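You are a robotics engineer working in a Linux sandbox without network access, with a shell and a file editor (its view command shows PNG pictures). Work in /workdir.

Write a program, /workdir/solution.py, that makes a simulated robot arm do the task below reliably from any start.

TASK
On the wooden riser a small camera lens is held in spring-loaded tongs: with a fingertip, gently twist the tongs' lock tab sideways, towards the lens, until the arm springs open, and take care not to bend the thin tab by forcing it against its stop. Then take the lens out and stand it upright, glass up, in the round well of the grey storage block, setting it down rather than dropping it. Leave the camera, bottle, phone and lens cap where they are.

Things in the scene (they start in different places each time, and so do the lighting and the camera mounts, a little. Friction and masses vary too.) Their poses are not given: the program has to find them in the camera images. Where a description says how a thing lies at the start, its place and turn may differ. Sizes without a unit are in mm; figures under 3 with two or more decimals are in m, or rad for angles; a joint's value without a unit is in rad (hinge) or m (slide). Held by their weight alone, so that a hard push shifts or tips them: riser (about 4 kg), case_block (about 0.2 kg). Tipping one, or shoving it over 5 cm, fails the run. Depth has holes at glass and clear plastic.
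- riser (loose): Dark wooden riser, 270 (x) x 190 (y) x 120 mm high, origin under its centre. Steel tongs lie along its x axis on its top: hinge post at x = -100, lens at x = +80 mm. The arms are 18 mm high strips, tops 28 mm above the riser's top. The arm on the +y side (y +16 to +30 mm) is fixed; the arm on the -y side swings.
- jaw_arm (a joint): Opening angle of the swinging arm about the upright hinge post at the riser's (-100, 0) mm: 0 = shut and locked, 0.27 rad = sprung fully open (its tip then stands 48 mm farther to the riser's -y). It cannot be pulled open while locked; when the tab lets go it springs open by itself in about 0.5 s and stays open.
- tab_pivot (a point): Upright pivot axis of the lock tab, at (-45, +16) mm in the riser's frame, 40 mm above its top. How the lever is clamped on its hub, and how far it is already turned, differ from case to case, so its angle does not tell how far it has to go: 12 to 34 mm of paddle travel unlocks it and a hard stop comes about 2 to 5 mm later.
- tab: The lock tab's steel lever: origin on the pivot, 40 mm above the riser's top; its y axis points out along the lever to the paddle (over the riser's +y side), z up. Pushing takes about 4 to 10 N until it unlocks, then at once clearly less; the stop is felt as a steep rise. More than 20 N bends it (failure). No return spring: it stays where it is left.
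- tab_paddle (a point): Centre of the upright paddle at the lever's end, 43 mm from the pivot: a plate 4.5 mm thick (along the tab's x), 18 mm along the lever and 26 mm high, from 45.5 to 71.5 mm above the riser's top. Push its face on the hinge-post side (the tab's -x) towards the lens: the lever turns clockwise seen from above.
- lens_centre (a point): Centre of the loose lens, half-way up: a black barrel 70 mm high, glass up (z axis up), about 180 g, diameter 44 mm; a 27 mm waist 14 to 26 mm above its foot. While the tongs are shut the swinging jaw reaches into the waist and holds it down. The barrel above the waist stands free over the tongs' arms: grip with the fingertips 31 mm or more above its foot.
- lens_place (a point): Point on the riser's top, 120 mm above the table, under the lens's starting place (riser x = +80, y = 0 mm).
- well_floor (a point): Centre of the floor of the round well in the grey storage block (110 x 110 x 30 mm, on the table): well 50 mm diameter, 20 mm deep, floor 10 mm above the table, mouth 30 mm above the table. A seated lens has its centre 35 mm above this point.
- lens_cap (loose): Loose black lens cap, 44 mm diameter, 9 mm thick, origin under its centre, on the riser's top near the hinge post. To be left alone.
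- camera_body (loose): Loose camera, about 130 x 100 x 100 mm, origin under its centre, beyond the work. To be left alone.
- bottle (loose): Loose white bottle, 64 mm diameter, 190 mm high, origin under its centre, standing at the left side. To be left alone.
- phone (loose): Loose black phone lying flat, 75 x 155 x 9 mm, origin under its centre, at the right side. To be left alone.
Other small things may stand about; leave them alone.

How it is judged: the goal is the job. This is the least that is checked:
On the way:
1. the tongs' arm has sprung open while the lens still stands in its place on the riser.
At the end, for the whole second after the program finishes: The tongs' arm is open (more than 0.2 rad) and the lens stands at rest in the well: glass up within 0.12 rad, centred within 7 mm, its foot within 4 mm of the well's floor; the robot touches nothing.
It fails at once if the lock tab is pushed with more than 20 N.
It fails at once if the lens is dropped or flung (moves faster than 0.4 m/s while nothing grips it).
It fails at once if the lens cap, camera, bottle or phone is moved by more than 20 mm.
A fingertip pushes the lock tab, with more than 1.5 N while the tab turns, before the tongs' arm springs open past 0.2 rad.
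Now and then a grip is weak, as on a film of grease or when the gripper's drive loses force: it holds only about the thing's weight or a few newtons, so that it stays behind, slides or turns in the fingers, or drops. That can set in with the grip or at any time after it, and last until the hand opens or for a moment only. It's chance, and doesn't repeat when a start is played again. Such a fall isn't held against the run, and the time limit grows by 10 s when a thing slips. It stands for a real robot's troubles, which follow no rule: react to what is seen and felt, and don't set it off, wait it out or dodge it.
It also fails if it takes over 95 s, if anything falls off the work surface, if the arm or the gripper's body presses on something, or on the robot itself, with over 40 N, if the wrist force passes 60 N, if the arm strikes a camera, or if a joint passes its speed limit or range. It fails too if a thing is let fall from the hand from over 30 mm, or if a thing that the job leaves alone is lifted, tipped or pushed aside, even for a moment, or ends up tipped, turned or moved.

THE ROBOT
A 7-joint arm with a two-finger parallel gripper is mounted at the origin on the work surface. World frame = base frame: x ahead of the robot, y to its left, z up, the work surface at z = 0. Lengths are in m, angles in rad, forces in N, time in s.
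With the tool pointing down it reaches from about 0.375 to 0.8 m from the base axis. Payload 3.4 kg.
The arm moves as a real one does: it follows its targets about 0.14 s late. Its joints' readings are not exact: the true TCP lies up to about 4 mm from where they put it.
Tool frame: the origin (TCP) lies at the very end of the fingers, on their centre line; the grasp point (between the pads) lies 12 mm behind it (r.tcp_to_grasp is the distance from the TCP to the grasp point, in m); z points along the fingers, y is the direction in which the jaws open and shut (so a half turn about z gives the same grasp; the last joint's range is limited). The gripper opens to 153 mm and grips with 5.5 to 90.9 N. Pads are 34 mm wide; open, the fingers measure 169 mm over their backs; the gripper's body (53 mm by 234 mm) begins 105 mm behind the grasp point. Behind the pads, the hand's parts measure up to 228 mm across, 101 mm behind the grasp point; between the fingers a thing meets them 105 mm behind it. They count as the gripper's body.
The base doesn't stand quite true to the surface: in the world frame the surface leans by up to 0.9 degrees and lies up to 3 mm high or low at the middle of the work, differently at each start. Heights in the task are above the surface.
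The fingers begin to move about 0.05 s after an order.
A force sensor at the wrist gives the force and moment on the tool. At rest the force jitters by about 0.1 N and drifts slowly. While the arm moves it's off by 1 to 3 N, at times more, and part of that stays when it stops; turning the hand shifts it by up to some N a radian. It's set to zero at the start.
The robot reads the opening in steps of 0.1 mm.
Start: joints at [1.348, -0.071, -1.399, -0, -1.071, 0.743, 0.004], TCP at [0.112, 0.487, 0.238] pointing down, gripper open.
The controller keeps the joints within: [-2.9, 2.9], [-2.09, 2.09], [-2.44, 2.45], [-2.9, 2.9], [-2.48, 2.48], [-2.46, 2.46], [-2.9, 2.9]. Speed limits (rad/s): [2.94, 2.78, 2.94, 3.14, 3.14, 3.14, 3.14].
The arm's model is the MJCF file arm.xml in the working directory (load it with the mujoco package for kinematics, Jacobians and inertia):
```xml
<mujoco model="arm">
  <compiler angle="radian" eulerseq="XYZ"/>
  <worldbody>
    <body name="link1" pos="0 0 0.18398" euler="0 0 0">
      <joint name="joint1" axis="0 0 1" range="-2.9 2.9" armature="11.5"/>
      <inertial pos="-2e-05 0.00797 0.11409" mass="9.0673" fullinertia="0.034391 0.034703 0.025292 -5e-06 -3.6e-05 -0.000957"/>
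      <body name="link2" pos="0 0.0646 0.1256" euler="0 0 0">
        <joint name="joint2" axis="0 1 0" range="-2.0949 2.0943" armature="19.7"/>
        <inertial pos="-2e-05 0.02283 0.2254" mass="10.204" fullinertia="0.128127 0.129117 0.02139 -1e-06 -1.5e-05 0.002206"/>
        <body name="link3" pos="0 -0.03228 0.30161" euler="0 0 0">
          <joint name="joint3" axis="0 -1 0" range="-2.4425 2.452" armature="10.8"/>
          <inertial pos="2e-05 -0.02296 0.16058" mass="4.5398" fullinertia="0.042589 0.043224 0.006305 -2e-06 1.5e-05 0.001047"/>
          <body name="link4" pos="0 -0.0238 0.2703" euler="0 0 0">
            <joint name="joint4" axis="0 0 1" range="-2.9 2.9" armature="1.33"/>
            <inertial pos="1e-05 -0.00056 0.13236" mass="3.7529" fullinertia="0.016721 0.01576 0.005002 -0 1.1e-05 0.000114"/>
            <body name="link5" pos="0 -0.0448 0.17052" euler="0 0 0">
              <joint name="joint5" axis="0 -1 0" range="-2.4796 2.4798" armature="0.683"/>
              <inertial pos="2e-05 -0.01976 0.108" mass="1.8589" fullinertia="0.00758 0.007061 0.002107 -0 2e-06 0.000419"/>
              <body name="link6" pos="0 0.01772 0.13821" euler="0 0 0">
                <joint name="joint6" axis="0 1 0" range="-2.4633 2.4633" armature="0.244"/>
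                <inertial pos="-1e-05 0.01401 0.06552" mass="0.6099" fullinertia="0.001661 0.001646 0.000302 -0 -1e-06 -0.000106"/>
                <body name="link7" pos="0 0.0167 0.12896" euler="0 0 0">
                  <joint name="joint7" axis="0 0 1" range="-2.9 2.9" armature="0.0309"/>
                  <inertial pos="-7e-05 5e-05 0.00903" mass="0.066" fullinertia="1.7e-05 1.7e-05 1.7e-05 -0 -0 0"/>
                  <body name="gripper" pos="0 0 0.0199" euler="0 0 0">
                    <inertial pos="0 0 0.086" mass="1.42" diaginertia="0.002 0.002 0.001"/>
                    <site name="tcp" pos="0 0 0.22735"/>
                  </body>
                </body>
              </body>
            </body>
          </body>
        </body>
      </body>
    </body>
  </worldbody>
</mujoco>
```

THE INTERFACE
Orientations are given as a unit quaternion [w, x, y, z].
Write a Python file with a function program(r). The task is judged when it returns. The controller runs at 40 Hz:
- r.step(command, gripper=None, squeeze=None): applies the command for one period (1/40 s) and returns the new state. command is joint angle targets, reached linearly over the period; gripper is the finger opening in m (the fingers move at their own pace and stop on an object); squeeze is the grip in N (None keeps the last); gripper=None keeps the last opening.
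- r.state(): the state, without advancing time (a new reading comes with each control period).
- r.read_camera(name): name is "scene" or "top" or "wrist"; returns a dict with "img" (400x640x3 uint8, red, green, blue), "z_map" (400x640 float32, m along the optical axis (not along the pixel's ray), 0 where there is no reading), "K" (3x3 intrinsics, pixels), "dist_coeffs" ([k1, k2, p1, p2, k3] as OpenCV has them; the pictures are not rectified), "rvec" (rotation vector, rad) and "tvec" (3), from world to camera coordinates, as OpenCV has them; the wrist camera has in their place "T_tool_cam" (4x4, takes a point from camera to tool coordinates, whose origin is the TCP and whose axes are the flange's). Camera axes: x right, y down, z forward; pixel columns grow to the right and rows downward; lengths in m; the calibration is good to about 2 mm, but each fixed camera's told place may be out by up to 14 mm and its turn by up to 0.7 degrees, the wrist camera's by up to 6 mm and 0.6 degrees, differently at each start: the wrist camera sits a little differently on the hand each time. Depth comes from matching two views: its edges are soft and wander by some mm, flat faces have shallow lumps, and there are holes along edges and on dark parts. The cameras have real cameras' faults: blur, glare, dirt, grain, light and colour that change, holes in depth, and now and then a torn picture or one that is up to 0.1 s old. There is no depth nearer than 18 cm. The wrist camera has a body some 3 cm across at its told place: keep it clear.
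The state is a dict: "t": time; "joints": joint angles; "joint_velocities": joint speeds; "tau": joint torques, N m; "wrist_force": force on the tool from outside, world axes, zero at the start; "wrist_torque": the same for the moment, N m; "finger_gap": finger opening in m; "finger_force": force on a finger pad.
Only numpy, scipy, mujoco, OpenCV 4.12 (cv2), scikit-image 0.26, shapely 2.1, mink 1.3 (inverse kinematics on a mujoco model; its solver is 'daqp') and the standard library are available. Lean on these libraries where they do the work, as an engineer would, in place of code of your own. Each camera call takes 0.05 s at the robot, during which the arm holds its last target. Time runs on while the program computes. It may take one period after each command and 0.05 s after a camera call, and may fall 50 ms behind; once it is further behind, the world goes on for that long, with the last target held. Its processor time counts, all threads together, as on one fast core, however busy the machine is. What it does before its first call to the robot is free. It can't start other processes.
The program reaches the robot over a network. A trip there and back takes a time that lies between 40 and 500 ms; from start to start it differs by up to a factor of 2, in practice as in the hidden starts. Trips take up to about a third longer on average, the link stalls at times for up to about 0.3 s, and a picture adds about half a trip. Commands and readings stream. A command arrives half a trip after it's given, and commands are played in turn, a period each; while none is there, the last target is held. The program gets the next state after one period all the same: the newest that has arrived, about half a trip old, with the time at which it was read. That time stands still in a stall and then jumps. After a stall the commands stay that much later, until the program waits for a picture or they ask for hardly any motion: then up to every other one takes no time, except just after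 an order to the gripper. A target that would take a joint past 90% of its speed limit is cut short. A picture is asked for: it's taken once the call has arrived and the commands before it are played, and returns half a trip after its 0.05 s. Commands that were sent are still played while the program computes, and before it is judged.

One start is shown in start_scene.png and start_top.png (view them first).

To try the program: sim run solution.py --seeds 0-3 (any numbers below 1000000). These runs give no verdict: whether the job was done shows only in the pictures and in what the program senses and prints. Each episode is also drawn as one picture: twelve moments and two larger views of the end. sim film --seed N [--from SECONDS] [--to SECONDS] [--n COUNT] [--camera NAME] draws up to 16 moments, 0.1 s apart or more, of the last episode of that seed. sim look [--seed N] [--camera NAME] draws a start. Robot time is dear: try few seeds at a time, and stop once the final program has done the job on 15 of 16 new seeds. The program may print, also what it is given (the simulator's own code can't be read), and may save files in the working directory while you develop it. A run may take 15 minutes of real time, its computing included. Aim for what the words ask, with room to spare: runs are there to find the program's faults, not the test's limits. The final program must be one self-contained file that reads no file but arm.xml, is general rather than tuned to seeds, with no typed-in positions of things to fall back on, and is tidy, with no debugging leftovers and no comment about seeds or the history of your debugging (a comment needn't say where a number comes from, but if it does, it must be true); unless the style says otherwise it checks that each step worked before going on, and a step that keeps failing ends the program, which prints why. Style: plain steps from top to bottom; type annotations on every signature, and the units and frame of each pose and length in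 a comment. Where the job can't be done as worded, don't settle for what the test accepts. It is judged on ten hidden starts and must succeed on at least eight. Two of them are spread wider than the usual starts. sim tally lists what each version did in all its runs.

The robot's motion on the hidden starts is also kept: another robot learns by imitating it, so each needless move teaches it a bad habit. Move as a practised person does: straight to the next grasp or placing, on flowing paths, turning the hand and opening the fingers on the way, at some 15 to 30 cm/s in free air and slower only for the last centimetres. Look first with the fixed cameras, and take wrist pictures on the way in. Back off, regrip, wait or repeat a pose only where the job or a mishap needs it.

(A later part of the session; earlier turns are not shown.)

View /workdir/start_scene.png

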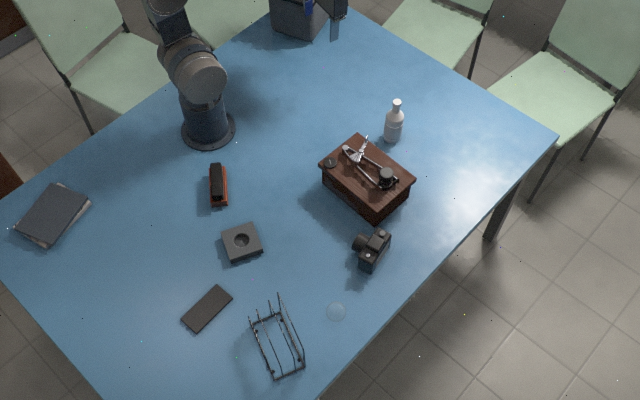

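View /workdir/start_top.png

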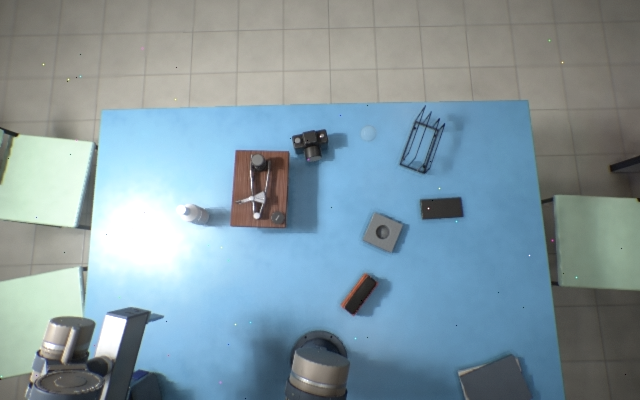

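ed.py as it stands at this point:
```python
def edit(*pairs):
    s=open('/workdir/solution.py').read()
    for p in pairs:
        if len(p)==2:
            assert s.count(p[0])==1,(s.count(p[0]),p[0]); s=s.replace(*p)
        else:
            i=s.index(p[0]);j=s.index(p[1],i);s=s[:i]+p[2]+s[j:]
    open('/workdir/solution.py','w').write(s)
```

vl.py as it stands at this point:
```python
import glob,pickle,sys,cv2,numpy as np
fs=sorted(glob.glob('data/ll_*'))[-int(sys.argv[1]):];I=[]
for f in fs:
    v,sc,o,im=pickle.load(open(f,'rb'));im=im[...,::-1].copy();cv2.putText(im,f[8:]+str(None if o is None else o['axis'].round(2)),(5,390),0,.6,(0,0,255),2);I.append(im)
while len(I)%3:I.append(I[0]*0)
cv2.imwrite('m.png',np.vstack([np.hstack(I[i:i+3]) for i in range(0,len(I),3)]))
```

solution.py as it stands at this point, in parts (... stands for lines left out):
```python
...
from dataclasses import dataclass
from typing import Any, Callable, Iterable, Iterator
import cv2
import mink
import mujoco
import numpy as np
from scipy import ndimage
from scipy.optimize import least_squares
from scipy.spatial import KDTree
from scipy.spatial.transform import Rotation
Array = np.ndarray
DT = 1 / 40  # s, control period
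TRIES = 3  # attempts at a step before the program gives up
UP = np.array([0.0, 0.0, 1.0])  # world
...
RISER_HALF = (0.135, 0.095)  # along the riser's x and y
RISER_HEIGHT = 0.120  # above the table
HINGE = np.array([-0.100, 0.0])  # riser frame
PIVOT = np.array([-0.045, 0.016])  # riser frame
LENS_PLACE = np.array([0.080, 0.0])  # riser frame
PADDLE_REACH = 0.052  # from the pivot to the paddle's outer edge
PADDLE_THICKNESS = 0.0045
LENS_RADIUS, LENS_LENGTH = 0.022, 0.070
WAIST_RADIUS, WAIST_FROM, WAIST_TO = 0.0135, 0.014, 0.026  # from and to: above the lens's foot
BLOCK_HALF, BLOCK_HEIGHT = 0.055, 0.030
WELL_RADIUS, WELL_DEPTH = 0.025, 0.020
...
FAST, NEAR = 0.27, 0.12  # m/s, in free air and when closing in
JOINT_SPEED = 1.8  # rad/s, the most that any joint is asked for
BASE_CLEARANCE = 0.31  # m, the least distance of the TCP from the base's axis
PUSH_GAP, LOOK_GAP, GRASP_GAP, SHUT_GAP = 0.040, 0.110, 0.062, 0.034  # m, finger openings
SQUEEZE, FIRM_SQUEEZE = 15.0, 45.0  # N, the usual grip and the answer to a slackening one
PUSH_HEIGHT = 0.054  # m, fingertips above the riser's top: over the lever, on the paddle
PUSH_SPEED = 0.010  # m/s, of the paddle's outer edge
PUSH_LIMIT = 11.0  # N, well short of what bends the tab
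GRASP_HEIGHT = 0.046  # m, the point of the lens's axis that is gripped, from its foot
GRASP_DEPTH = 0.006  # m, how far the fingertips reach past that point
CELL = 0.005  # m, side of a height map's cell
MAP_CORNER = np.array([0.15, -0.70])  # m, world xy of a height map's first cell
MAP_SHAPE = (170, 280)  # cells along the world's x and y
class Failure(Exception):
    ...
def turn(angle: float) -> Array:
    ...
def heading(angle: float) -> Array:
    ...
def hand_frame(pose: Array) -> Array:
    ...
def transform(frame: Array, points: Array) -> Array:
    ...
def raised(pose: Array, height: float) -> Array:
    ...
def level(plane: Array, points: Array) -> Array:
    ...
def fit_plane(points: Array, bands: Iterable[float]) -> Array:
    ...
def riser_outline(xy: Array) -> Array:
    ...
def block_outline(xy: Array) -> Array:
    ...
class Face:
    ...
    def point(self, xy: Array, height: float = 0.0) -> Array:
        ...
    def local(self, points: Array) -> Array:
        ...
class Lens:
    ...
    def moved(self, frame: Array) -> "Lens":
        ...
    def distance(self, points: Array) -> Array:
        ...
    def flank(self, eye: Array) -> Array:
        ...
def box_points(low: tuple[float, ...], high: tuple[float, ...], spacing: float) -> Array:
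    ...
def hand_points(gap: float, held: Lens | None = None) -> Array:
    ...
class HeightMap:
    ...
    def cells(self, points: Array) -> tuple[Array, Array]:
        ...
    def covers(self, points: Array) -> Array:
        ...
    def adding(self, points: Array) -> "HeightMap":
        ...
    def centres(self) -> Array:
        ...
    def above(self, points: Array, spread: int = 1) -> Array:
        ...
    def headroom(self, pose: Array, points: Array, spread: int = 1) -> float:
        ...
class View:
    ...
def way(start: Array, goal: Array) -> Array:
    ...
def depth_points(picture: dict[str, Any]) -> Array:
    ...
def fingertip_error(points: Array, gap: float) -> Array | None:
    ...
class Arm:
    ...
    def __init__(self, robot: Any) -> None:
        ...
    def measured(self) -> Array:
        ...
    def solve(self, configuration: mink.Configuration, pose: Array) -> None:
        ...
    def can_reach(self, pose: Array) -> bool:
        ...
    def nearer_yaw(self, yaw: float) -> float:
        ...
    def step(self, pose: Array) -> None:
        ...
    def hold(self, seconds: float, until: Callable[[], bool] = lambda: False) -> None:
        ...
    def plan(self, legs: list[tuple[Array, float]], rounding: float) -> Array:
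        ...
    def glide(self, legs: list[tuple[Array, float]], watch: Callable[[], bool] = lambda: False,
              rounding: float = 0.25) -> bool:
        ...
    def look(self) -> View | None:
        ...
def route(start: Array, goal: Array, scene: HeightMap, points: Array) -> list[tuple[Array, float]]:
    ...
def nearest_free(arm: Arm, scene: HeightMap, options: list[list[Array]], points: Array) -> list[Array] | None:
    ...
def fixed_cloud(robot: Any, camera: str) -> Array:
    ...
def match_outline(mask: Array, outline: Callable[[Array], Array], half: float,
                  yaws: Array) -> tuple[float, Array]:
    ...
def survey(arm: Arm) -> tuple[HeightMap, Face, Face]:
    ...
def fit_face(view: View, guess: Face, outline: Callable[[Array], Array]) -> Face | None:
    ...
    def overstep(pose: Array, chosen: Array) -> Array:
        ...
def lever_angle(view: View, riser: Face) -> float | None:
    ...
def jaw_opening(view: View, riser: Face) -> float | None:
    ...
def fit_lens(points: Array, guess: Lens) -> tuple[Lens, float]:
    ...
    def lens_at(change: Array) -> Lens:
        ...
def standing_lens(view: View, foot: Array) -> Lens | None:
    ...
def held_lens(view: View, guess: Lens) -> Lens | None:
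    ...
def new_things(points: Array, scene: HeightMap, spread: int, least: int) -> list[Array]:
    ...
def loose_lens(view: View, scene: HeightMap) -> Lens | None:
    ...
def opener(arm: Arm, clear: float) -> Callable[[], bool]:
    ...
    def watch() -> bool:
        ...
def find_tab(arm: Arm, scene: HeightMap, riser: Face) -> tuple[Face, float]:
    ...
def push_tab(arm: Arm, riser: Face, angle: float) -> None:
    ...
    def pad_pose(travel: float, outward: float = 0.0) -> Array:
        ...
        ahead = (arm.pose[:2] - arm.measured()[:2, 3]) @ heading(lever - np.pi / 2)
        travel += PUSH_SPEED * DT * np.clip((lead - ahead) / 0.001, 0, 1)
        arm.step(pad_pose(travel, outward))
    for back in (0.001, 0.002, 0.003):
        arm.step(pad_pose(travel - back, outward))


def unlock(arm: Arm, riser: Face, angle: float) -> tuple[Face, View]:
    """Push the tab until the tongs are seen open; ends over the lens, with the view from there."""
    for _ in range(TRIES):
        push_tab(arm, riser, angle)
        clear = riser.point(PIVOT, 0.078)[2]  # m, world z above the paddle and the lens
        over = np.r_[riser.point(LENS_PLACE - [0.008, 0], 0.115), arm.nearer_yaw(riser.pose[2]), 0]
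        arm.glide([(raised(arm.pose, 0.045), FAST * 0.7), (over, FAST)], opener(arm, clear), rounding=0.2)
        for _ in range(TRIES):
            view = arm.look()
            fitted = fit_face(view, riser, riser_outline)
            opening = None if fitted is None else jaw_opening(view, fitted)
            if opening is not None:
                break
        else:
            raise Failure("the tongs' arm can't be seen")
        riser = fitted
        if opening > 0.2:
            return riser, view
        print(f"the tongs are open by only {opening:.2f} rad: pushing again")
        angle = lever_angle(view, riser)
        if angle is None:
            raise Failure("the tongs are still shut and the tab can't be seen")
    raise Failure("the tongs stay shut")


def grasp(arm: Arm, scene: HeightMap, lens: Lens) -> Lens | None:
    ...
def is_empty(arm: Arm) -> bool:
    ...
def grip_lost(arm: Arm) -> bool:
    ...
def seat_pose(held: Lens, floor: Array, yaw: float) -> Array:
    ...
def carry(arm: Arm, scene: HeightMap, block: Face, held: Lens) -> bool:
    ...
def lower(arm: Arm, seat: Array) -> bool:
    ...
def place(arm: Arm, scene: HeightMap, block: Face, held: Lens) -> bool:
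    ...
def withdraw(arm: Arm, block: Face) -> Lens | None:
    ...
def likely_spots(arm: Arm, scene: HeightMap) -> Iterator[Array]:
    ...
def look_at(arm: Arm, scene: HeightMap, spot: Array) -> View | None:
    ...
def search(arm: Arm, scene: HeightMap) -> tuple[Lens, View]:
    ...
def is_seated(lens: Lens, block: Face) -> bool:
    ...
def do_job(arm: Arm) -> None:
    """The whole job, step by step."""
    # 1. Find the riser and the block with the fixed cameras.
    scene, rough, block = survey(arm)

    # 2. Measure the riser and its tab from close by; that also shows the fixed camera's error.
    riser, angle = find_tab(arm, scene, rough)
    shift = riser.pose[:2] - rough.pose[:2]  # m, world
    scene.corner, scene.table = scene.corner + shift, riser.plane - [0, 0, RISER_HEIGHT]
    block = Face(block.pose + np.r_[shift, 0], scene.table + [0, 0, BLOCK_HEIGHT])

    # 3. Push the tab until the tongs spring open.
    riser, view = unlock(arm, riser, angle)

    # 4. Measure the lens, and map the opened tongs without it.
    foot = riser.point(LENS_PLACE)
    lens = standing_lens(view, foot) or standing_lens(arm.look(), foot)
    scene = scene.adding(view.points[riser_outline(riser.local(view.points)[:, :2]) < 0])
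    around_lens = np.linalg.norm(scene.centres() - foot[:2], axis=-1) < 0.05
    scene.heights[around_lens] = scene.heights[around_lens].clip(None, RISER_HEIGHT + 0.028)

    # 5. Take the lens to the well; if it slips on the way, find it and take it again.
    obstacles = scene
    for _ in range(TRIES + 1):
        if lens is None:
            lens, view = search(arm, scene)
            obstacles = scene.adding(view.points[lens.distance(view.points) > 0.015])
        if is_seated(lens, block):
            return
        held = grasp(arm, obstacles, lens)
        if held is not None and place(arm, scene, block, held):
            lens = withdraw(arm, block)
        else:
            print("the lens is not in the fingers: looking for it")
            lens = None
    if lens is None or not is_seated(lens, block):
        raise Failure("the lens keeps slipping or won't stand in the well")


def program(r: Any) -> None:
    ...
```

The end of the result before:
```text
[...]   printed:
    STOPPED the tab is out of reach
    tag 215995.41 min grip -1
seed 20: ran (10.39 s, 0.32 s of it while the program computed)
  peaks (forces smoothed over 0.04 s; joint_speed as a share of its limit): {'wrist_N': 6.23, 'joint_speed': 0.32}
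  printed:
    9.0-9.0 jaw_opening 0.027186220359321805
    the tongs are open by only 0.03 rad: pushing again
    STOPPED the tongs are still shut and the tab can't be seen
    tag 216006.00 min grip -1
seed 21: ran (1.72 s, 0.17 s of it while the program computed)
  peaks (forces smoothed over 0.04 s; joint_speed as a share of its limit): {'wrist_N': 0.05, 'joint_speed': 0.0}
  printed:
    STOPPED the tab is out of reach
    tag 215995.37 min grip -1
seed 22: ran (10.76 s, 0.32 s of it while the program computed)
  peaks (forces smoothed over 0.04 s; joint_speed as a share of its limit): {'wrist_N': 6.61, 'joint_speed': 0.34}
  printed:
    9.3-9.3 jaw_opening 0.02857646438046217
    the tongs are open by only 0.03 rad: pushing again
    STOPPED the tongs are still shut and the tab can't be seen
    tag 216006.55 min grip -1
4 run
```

```bash
cd /workdir; python - <<'E'
from ed import edit
edit(
("def unlock(arm: Arm, riser: Face, angle: float)","def unlock(arm: Arm, scene: HeightMap, riser: Face, angle: float)"),
('''    """Push the tab until the tongs are seen open; ends over the lens, with the view from there."""
    for _ in range(TRIES):
''','''    """Push the lever, now at angle (rad, riser frame), until the tongs are seen open.

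    Ends over the lens; gives the riser's pose and the view from there.
    """
    for attempt in range(TRIES):
        if attempt:
            riser, angle = find_tab(arm, scene, riser)
'''),
('''        print(f"the tongs are open by only''','''    raise Failure("the tongs stay shut")''','''        print(f"the tongs are open by only {opening:.2f} rad")
'''),
("unlock(arm, riser, angle)","unlock(arm, scene, riser, angle)"))
E
sed -i 's/if _cnt\[0\]==1: options=options\[1:\] .*/if _cnt[0]==1: return _nf(arm,scene,options[1:],points) or _nf(arm,scene,options,points)/' x_rare.py
python mkdev.py x_rare.py; sim run dev.py --seeds 19-22 | grep -v drawn
```

```text
seed 19: ran (23.43 s, 1.17 s of it while the program computed)
  peaks (forces smoothed over 0.04 s; joint_speed as a share of its limit): {'wrist_N': 6.75, 'joint_speed': 0.47}
  printed:
    8.3-8.3 jaw_opening 0.007477514739244268
    the tongs are open by only 0.01 rad
    14.9-14.9 jaw_opening 0.2644982995101528
    14.9-14.9 standing_lens [ 0.5801 -0.1741  0.1178 -0.0246 -0.0345  0.9991]
    14.9-16.6 grasp [-0.    0.    0.04  0.    0.   -1.  ]
    16.6-18.3 carry False
    the lens is not in the fingers: looking for it
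    spot [0.595 0.014 0.038]
    21.1-21.1 loose_lens [ 0.5759 -0.0142  0.0215  0.7339  0.6789  0.0217]
    21.8-21.8 loose_lens [ 0.5753 -0.0141  0.0212  0.739   0.6732  0.0266]
    STOPPED there is no room for the hand where the lens lies
    tag 216053.28 min grip 0.0
seed 20: ran (23.38 s, 0.82 s of it while the program computed)
  peaks (forces smoothed over 0.04 s; joint_speed as a share of its limit): {'wrist_N': 6.17, 'joint_speed': 0.32}
  printed:
    9.0-9.0 jaw_opening 0.027002146120306603
    the tongs are open by only 0.03 rad
    14.7-14.7 jaw_opening 0.2806262204738124
    14.7-14.7 standing_lens [ 0.6332 -0.1541  0.1222 -0.0144  0.0148  0.9998]
    14.7-16.1 grasp [ 0.    0.    0.04  0.    0.   -1.  ]
    16.1-18.1 carry False
    the lens is not in the fingers: looking for it
    spot [0.541 0.092 0.033]
    20.8-20.8 loose_lens [0.5413 0.0805 0.0206 0.3147 0.9491 0.0157]
    21.8-21.8 loose_lens [0.54   0.0807 0.0203 0.3355 0.942  0.0032]
    STOPPED there is no room for the hand where the lens lies
    tag 216053.59 min grip 0.0
seed 21: ran (24.28 s, 1.18 s of it while the program computed)
  peaks (forces smoothed over 0.04 s; joint_speed as a share of its limit): {'wrist_N': 6.5, 'joint_speed': 0.37}
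  printed:
    7.9-7.9 jaw_opening 0.007085586371857577
    the tongs are open by only 0.01 rad
    15.2-15.2 jaw_opening 0.26350078214106365
    15.2-15.2 standing_lens [ 0.6126  0.1168  0.1188 -0.0005 -0.0143  0.9999]
    15.2-16.7 grasp [ 0.    0.    0.04  0.    0.   -1.  ]
    16.7-18.7 carry False
    the lens is not in the fingers: looking for it
    spot [ 0.501 -0.006  0.036]
    21.8-21.8 loose_lens [ 0.4848 -0.0524  0.0239  0.4715  0.8818 -0.0069]
    22.6-22.6 loose_lens [ 0.4849 -0.0515  0.0239  0.4668  0.8843 -0.0091]
    STOPPED there is no room for the hand where the lens lies
    tag 216056.44 min grip 0.0
seed 22: ran (30.67 s, 1.79 s of it while the program computed)
  peaks (forces smoothed over 0.04 s; joint_speed as a share of its limit): {'wrist_N': 6.57, 'joint_speed': 0.34}
  printed:
    9.3-9.3 jaw_opening 0.027164527617123707
    the tongs are open by only 0.03 rad
    15.5-15.5 jaw_opening 0.28383748138598336
    15.5-15.5 standing_lens [ 0.6844 -0.0873  0.1174  0.0025  0.0186  0.9998]
    15.5-16.9 grasp [-0.    0.    0.04  0.    0.   -1.  ]
    16.9-19.1 carry False
    the lens is not in the fingers: looking for it
    spot [ 0.537 -0.003  0.037]
    22.4-22.4 loose_lens [ 0.5063  0.0329  0.0195  0.6578 -0.7529  0.0191]
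    23.2-23.2 loose_lens None
    spot [0.523 0.034 0.04 ]
    24.7-24.7 loose_lens [ 0.5063  0.0338  0.0193  0.6355 -0.772   0.0154]
    25.8-25.8 loose_lens None
    spot [0.508 0.048 0.171]
    27.3-27.3 loose_lens [ 0.5077  0.0326  0.0193  0.6464 -0.7627  0.0212]
    28.5-28.5 loose_lens [ 0.5028  0.0305  0.0192  0.7349 -0.678   0.0129]
    29.1-29.1 loose_lens None
    STOPPED the lens slipped from the fingers and can't be found at rest within reach
    tag 216067.17 min grip 0.0
4 run
```

```bash
cd /workdir; python vl.py 12
```

View /workdir/m.png

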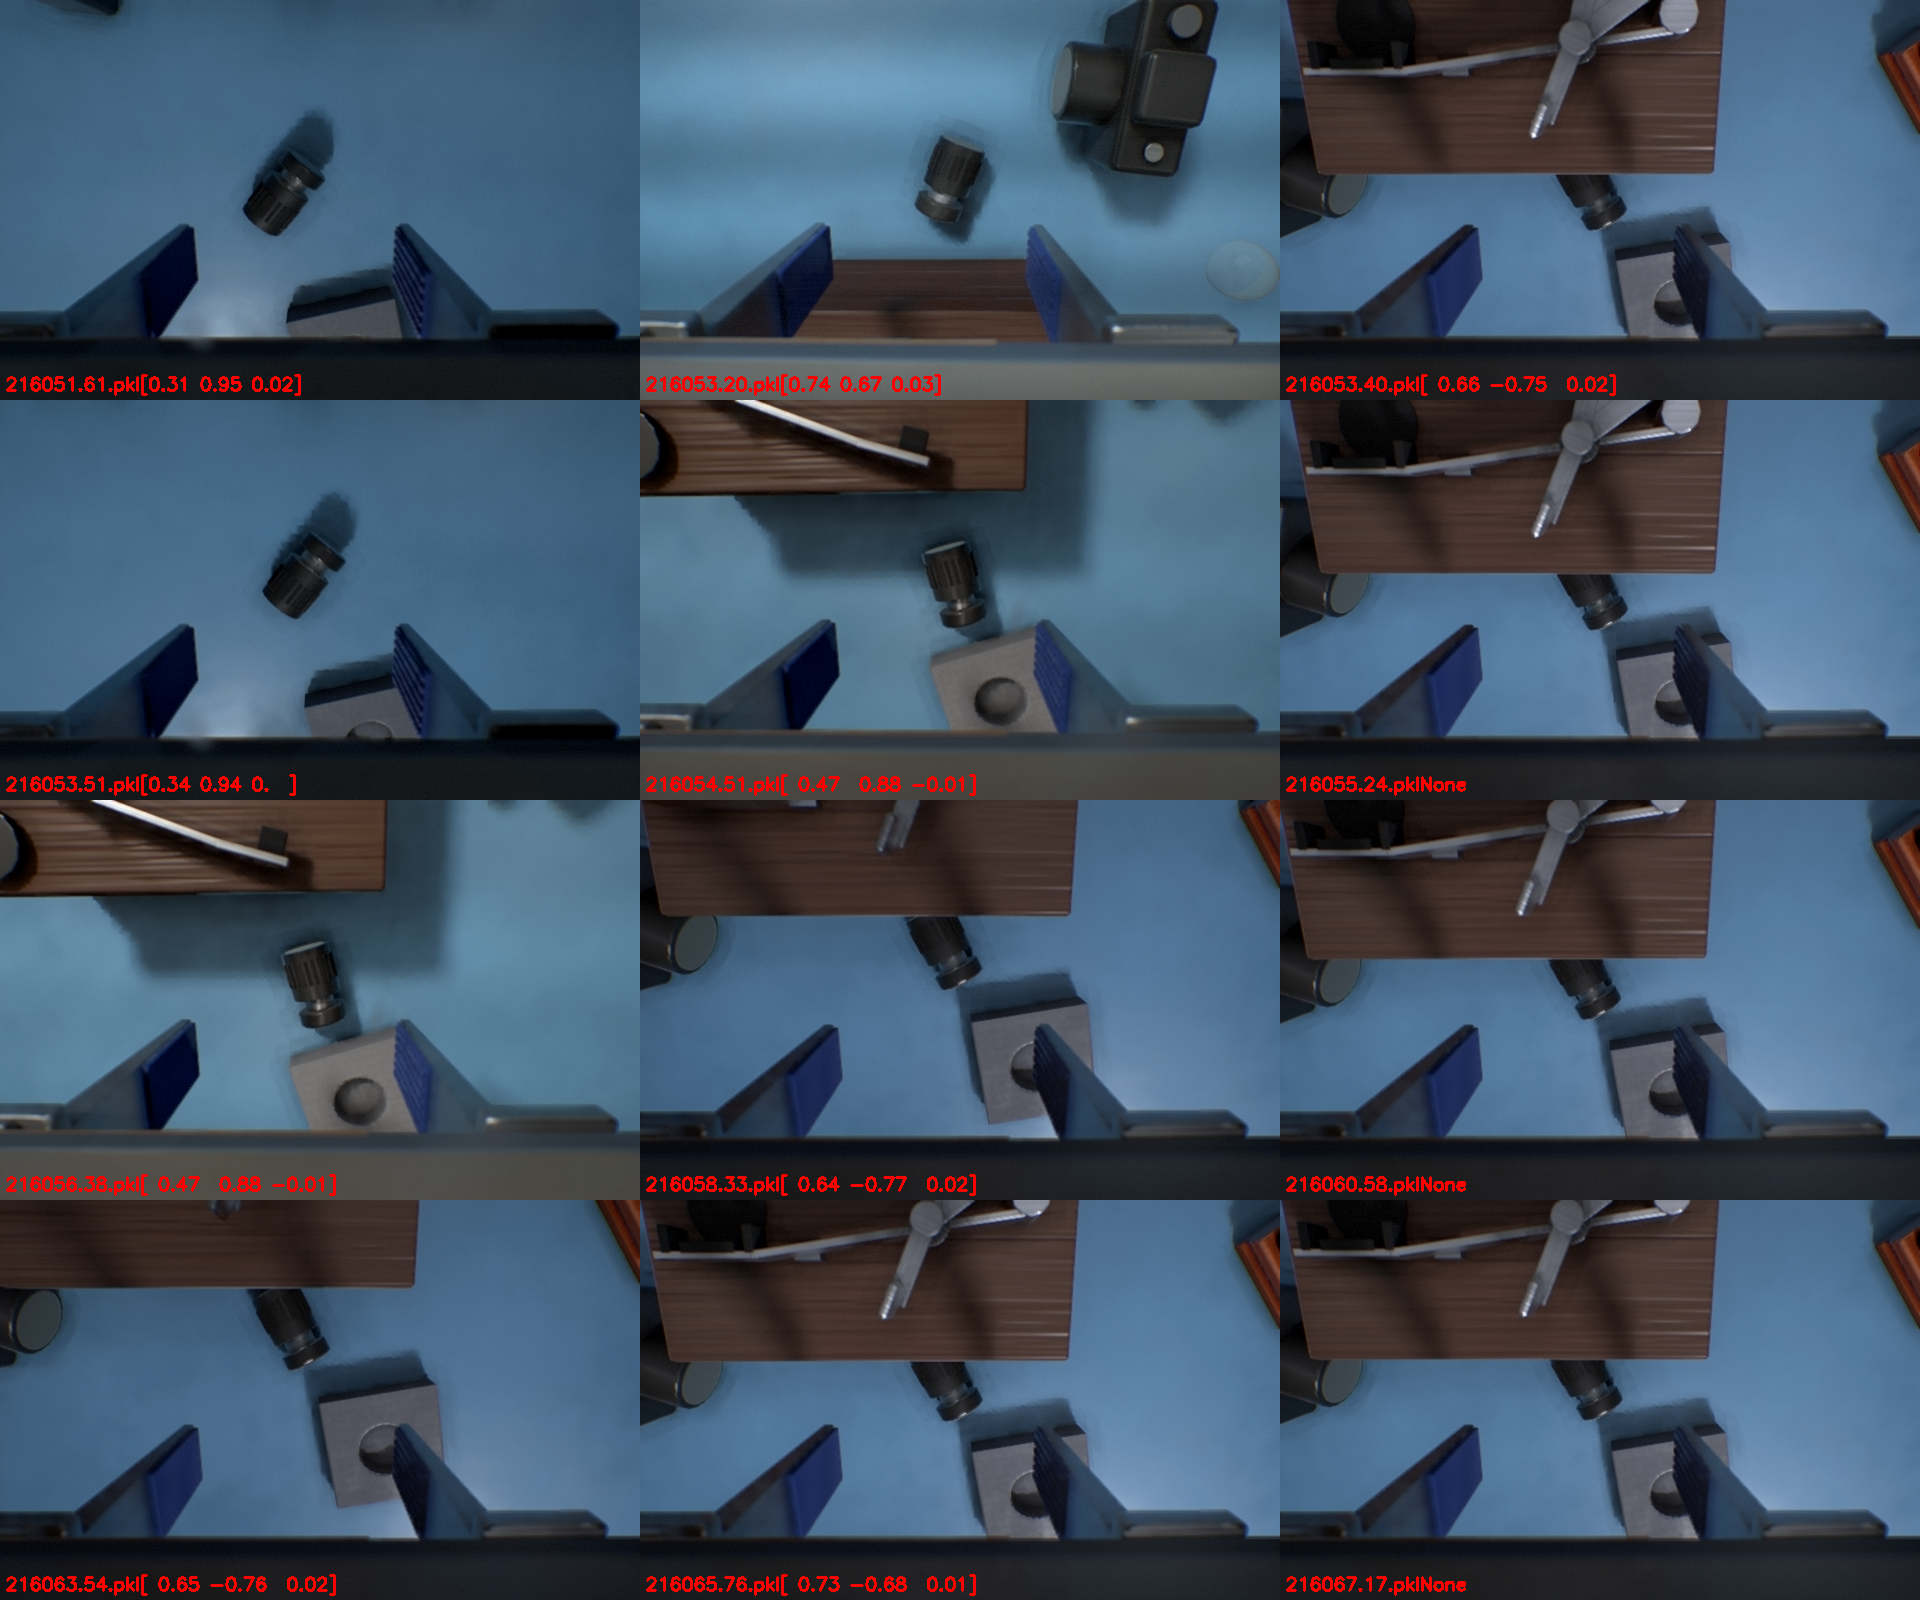

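```bash
cd /workdir; cat > t4.py <<'E'
import solution as S, numpy as np, pickle
np.set_printoptions(precision=3,suppress=True,linewidth=220)
exec(open('t2.py').read().split('for f in')[0].split('\n',2)[2])
for run,ll in(('216053.28','216053.20'),('216053.59','216053.51'),('216056.44','216056.38'),('216067.17','216063.54')):
    d=pickle.load(open(f'data/run_{run}.pkl','rb'));v,sc,o,_=pickle.load(open(f'data/ll_{ll}.pkl','rb'));sc=S.HeightMap(**sc);lens=S.Lens(**o)
    r=R();r.st=d['pics'][0][2];a=S.Arm(r);a.target.update(d['log'][-1][0]);a.pose=d['log'][-1][4]
    ob=sc.adding(v['points'][lens.distance(v['points'])>.015]);print(run,a.pose,a.target.q)
    yaw=np.arctan2(lens.axis[1],lens.axis[0])+np.pi/2
    for side in(1,-1):
      for share in(.5,.3,0):
        y=yaw+np.pi*(side<0);p=-side*share*1.57;pose=np.r_[lens.foot+.046*lens.axis+.006*S.hand_frame(np.r_[0,0,0,y,p])[:3,2],y,p];hp=S.hand_points(.062)
        W=S.transform(S.hand_frame(pose),hp);h=ob.above(W);print(side,share,h.min().round(3),sc.above(W).min().round(3),hp[h.argmin()],W[h.argmin()],[a.can_reach(pose+[0,0,0,2*np.pi*k,0]) for k in(-2,-1,0,1)])
E
python t4.py
```

```text
216053.28 [ 0.588  0.001  0.17  -0.462  0.   ] [ 0.005  0.233 -1.212  0.    -1.069  0.628 -1.104]
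1 0.5 -0.048 -0.044 [ 0.045  0.107 -0.098] [0.753 0.003 0.056] [False, True, False, False]
1 0.3 -0.005 -0.004 [ 0.045  0.135 -0.098] [ 0.761 -0.028  0.084] [False, True, False, False]
1 0 -0.007 -0.007 [-0.045  0.135 -0.098] [ 0.667 -0.113  0.114] [False, True, False, False]
-1 0.5 -0.048 -0.044 [-0.045 -0.107 -0.098] [0.753 0.003 0.056] [False, True, False, False]
-1 0.3 -0.005 -0.004 [-0.045 -0.135 -0.098] [ 0.761 -0.028  0.084] [False, True, False, False]
-1 0 -0.007 -0.007 [ 0.045 -0.135 -0.098] [ 0.667 -0.113  0.114] [False, True, False, False]
216053.59 [ 0.547  0.128  0.17  -2.795  0.   ] [ 0.233  0.141 -1.317  0.    -1.052  0.631  1.457]
1 0.5 -0.002 -0.002 [0.017 0.039 0.   ] [0.595 0.118 0.004] [False, True, False, False]
1 0.3 -0.002 -0.002 [0.017 0.031 0.   ] [0.589 0.125 0.007] [False, True, False, False]
1 0 0.005 0.005 [0.009 0.031 0.   ] [0.587 0.122 0.014] [False, True, False, False]
-1 0.5 -0.002 -0.002 [-0.017 -0.039  0.   ] [0.595 0.118 0.004] [False, True, False, False]
-1 0.3 -0.002 -0.002 [-0.017 -0.031  0.   ] [0.589 0.125 0.007] [False, True, False, False]
-1 0 0.005 0.005 [-0.009 -0.031  0.   ] [0.587 0.122 0.014] [False, True, False, False]
216056.44 [ 0.491 -0.017  0.17  -0.755  0.   ] [-0.031 -0.091 -1.551  0.    -1.06   0.622 -0.846]
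1 0.5 -0.094 -0.091 [ 0.045 -0.007 -0.098] [0.545 0.078 0.057] [False, True, False, False]
1 0.3 -0.065 -0.061 [ 0.045  0.007 -0.098] [0.551 0.058 0.085] [False, True, False, False]
1 0 0.011 0.011 [-0.017 -0.039  0.   ] [ 0.464 -0.008  0.017] [False, True, False, False]
-1 0.5 -0.094 -0.091 [-0.045  0.007 -0.098] [0.545 0.078 0.057] [False, True, False, False]
-1 0.3 -0.065 -0.061 [-0.045 -0.007 -0.098] [0.551 0.058 0.085] [False, True, False, False]
-1 0 0.011 0.011 [0.017 0.039 0.   ] [ 0.464 -0.008  0.017] [False, True, False, False]
216067.17 [ 0.527  0.021  0.17  -2.91   0.   ] [ 0.043  0.031 -1.431  0.    -1.064  0.616  1.382]
1 0.5 -0.116 -0.116 [0.017 0.039 0.   ] [ 0.513 -0.034  0.004] [False, False, True, False]
1 0.3 -0.113 -0.113 [0.017 0.031 0.   ] [ 0.522 -0.032  0.007] [False, False, True, False]
1 0 -0.106 -0.103 [0.017 0.031 0.   ] [ 0.525 -0.035  0.014] [False, False, True, False]
-1 0.5 -0.116 -0.116 [-0.017 -0.039  0.   ] [ 0.513 -0.034  0.004] [False, True, False, False]
-1 0.3 -0.113 -0.113 [-0.017 -0.031  0.   ] [ 0.522 -0.032  0.007] [False, True, False, False]
-1 0 -0.106 -0.103 [-0.017 -0.031  0.   ] [ 0.525 -0.035  0.014] [False, True, False, False]
```

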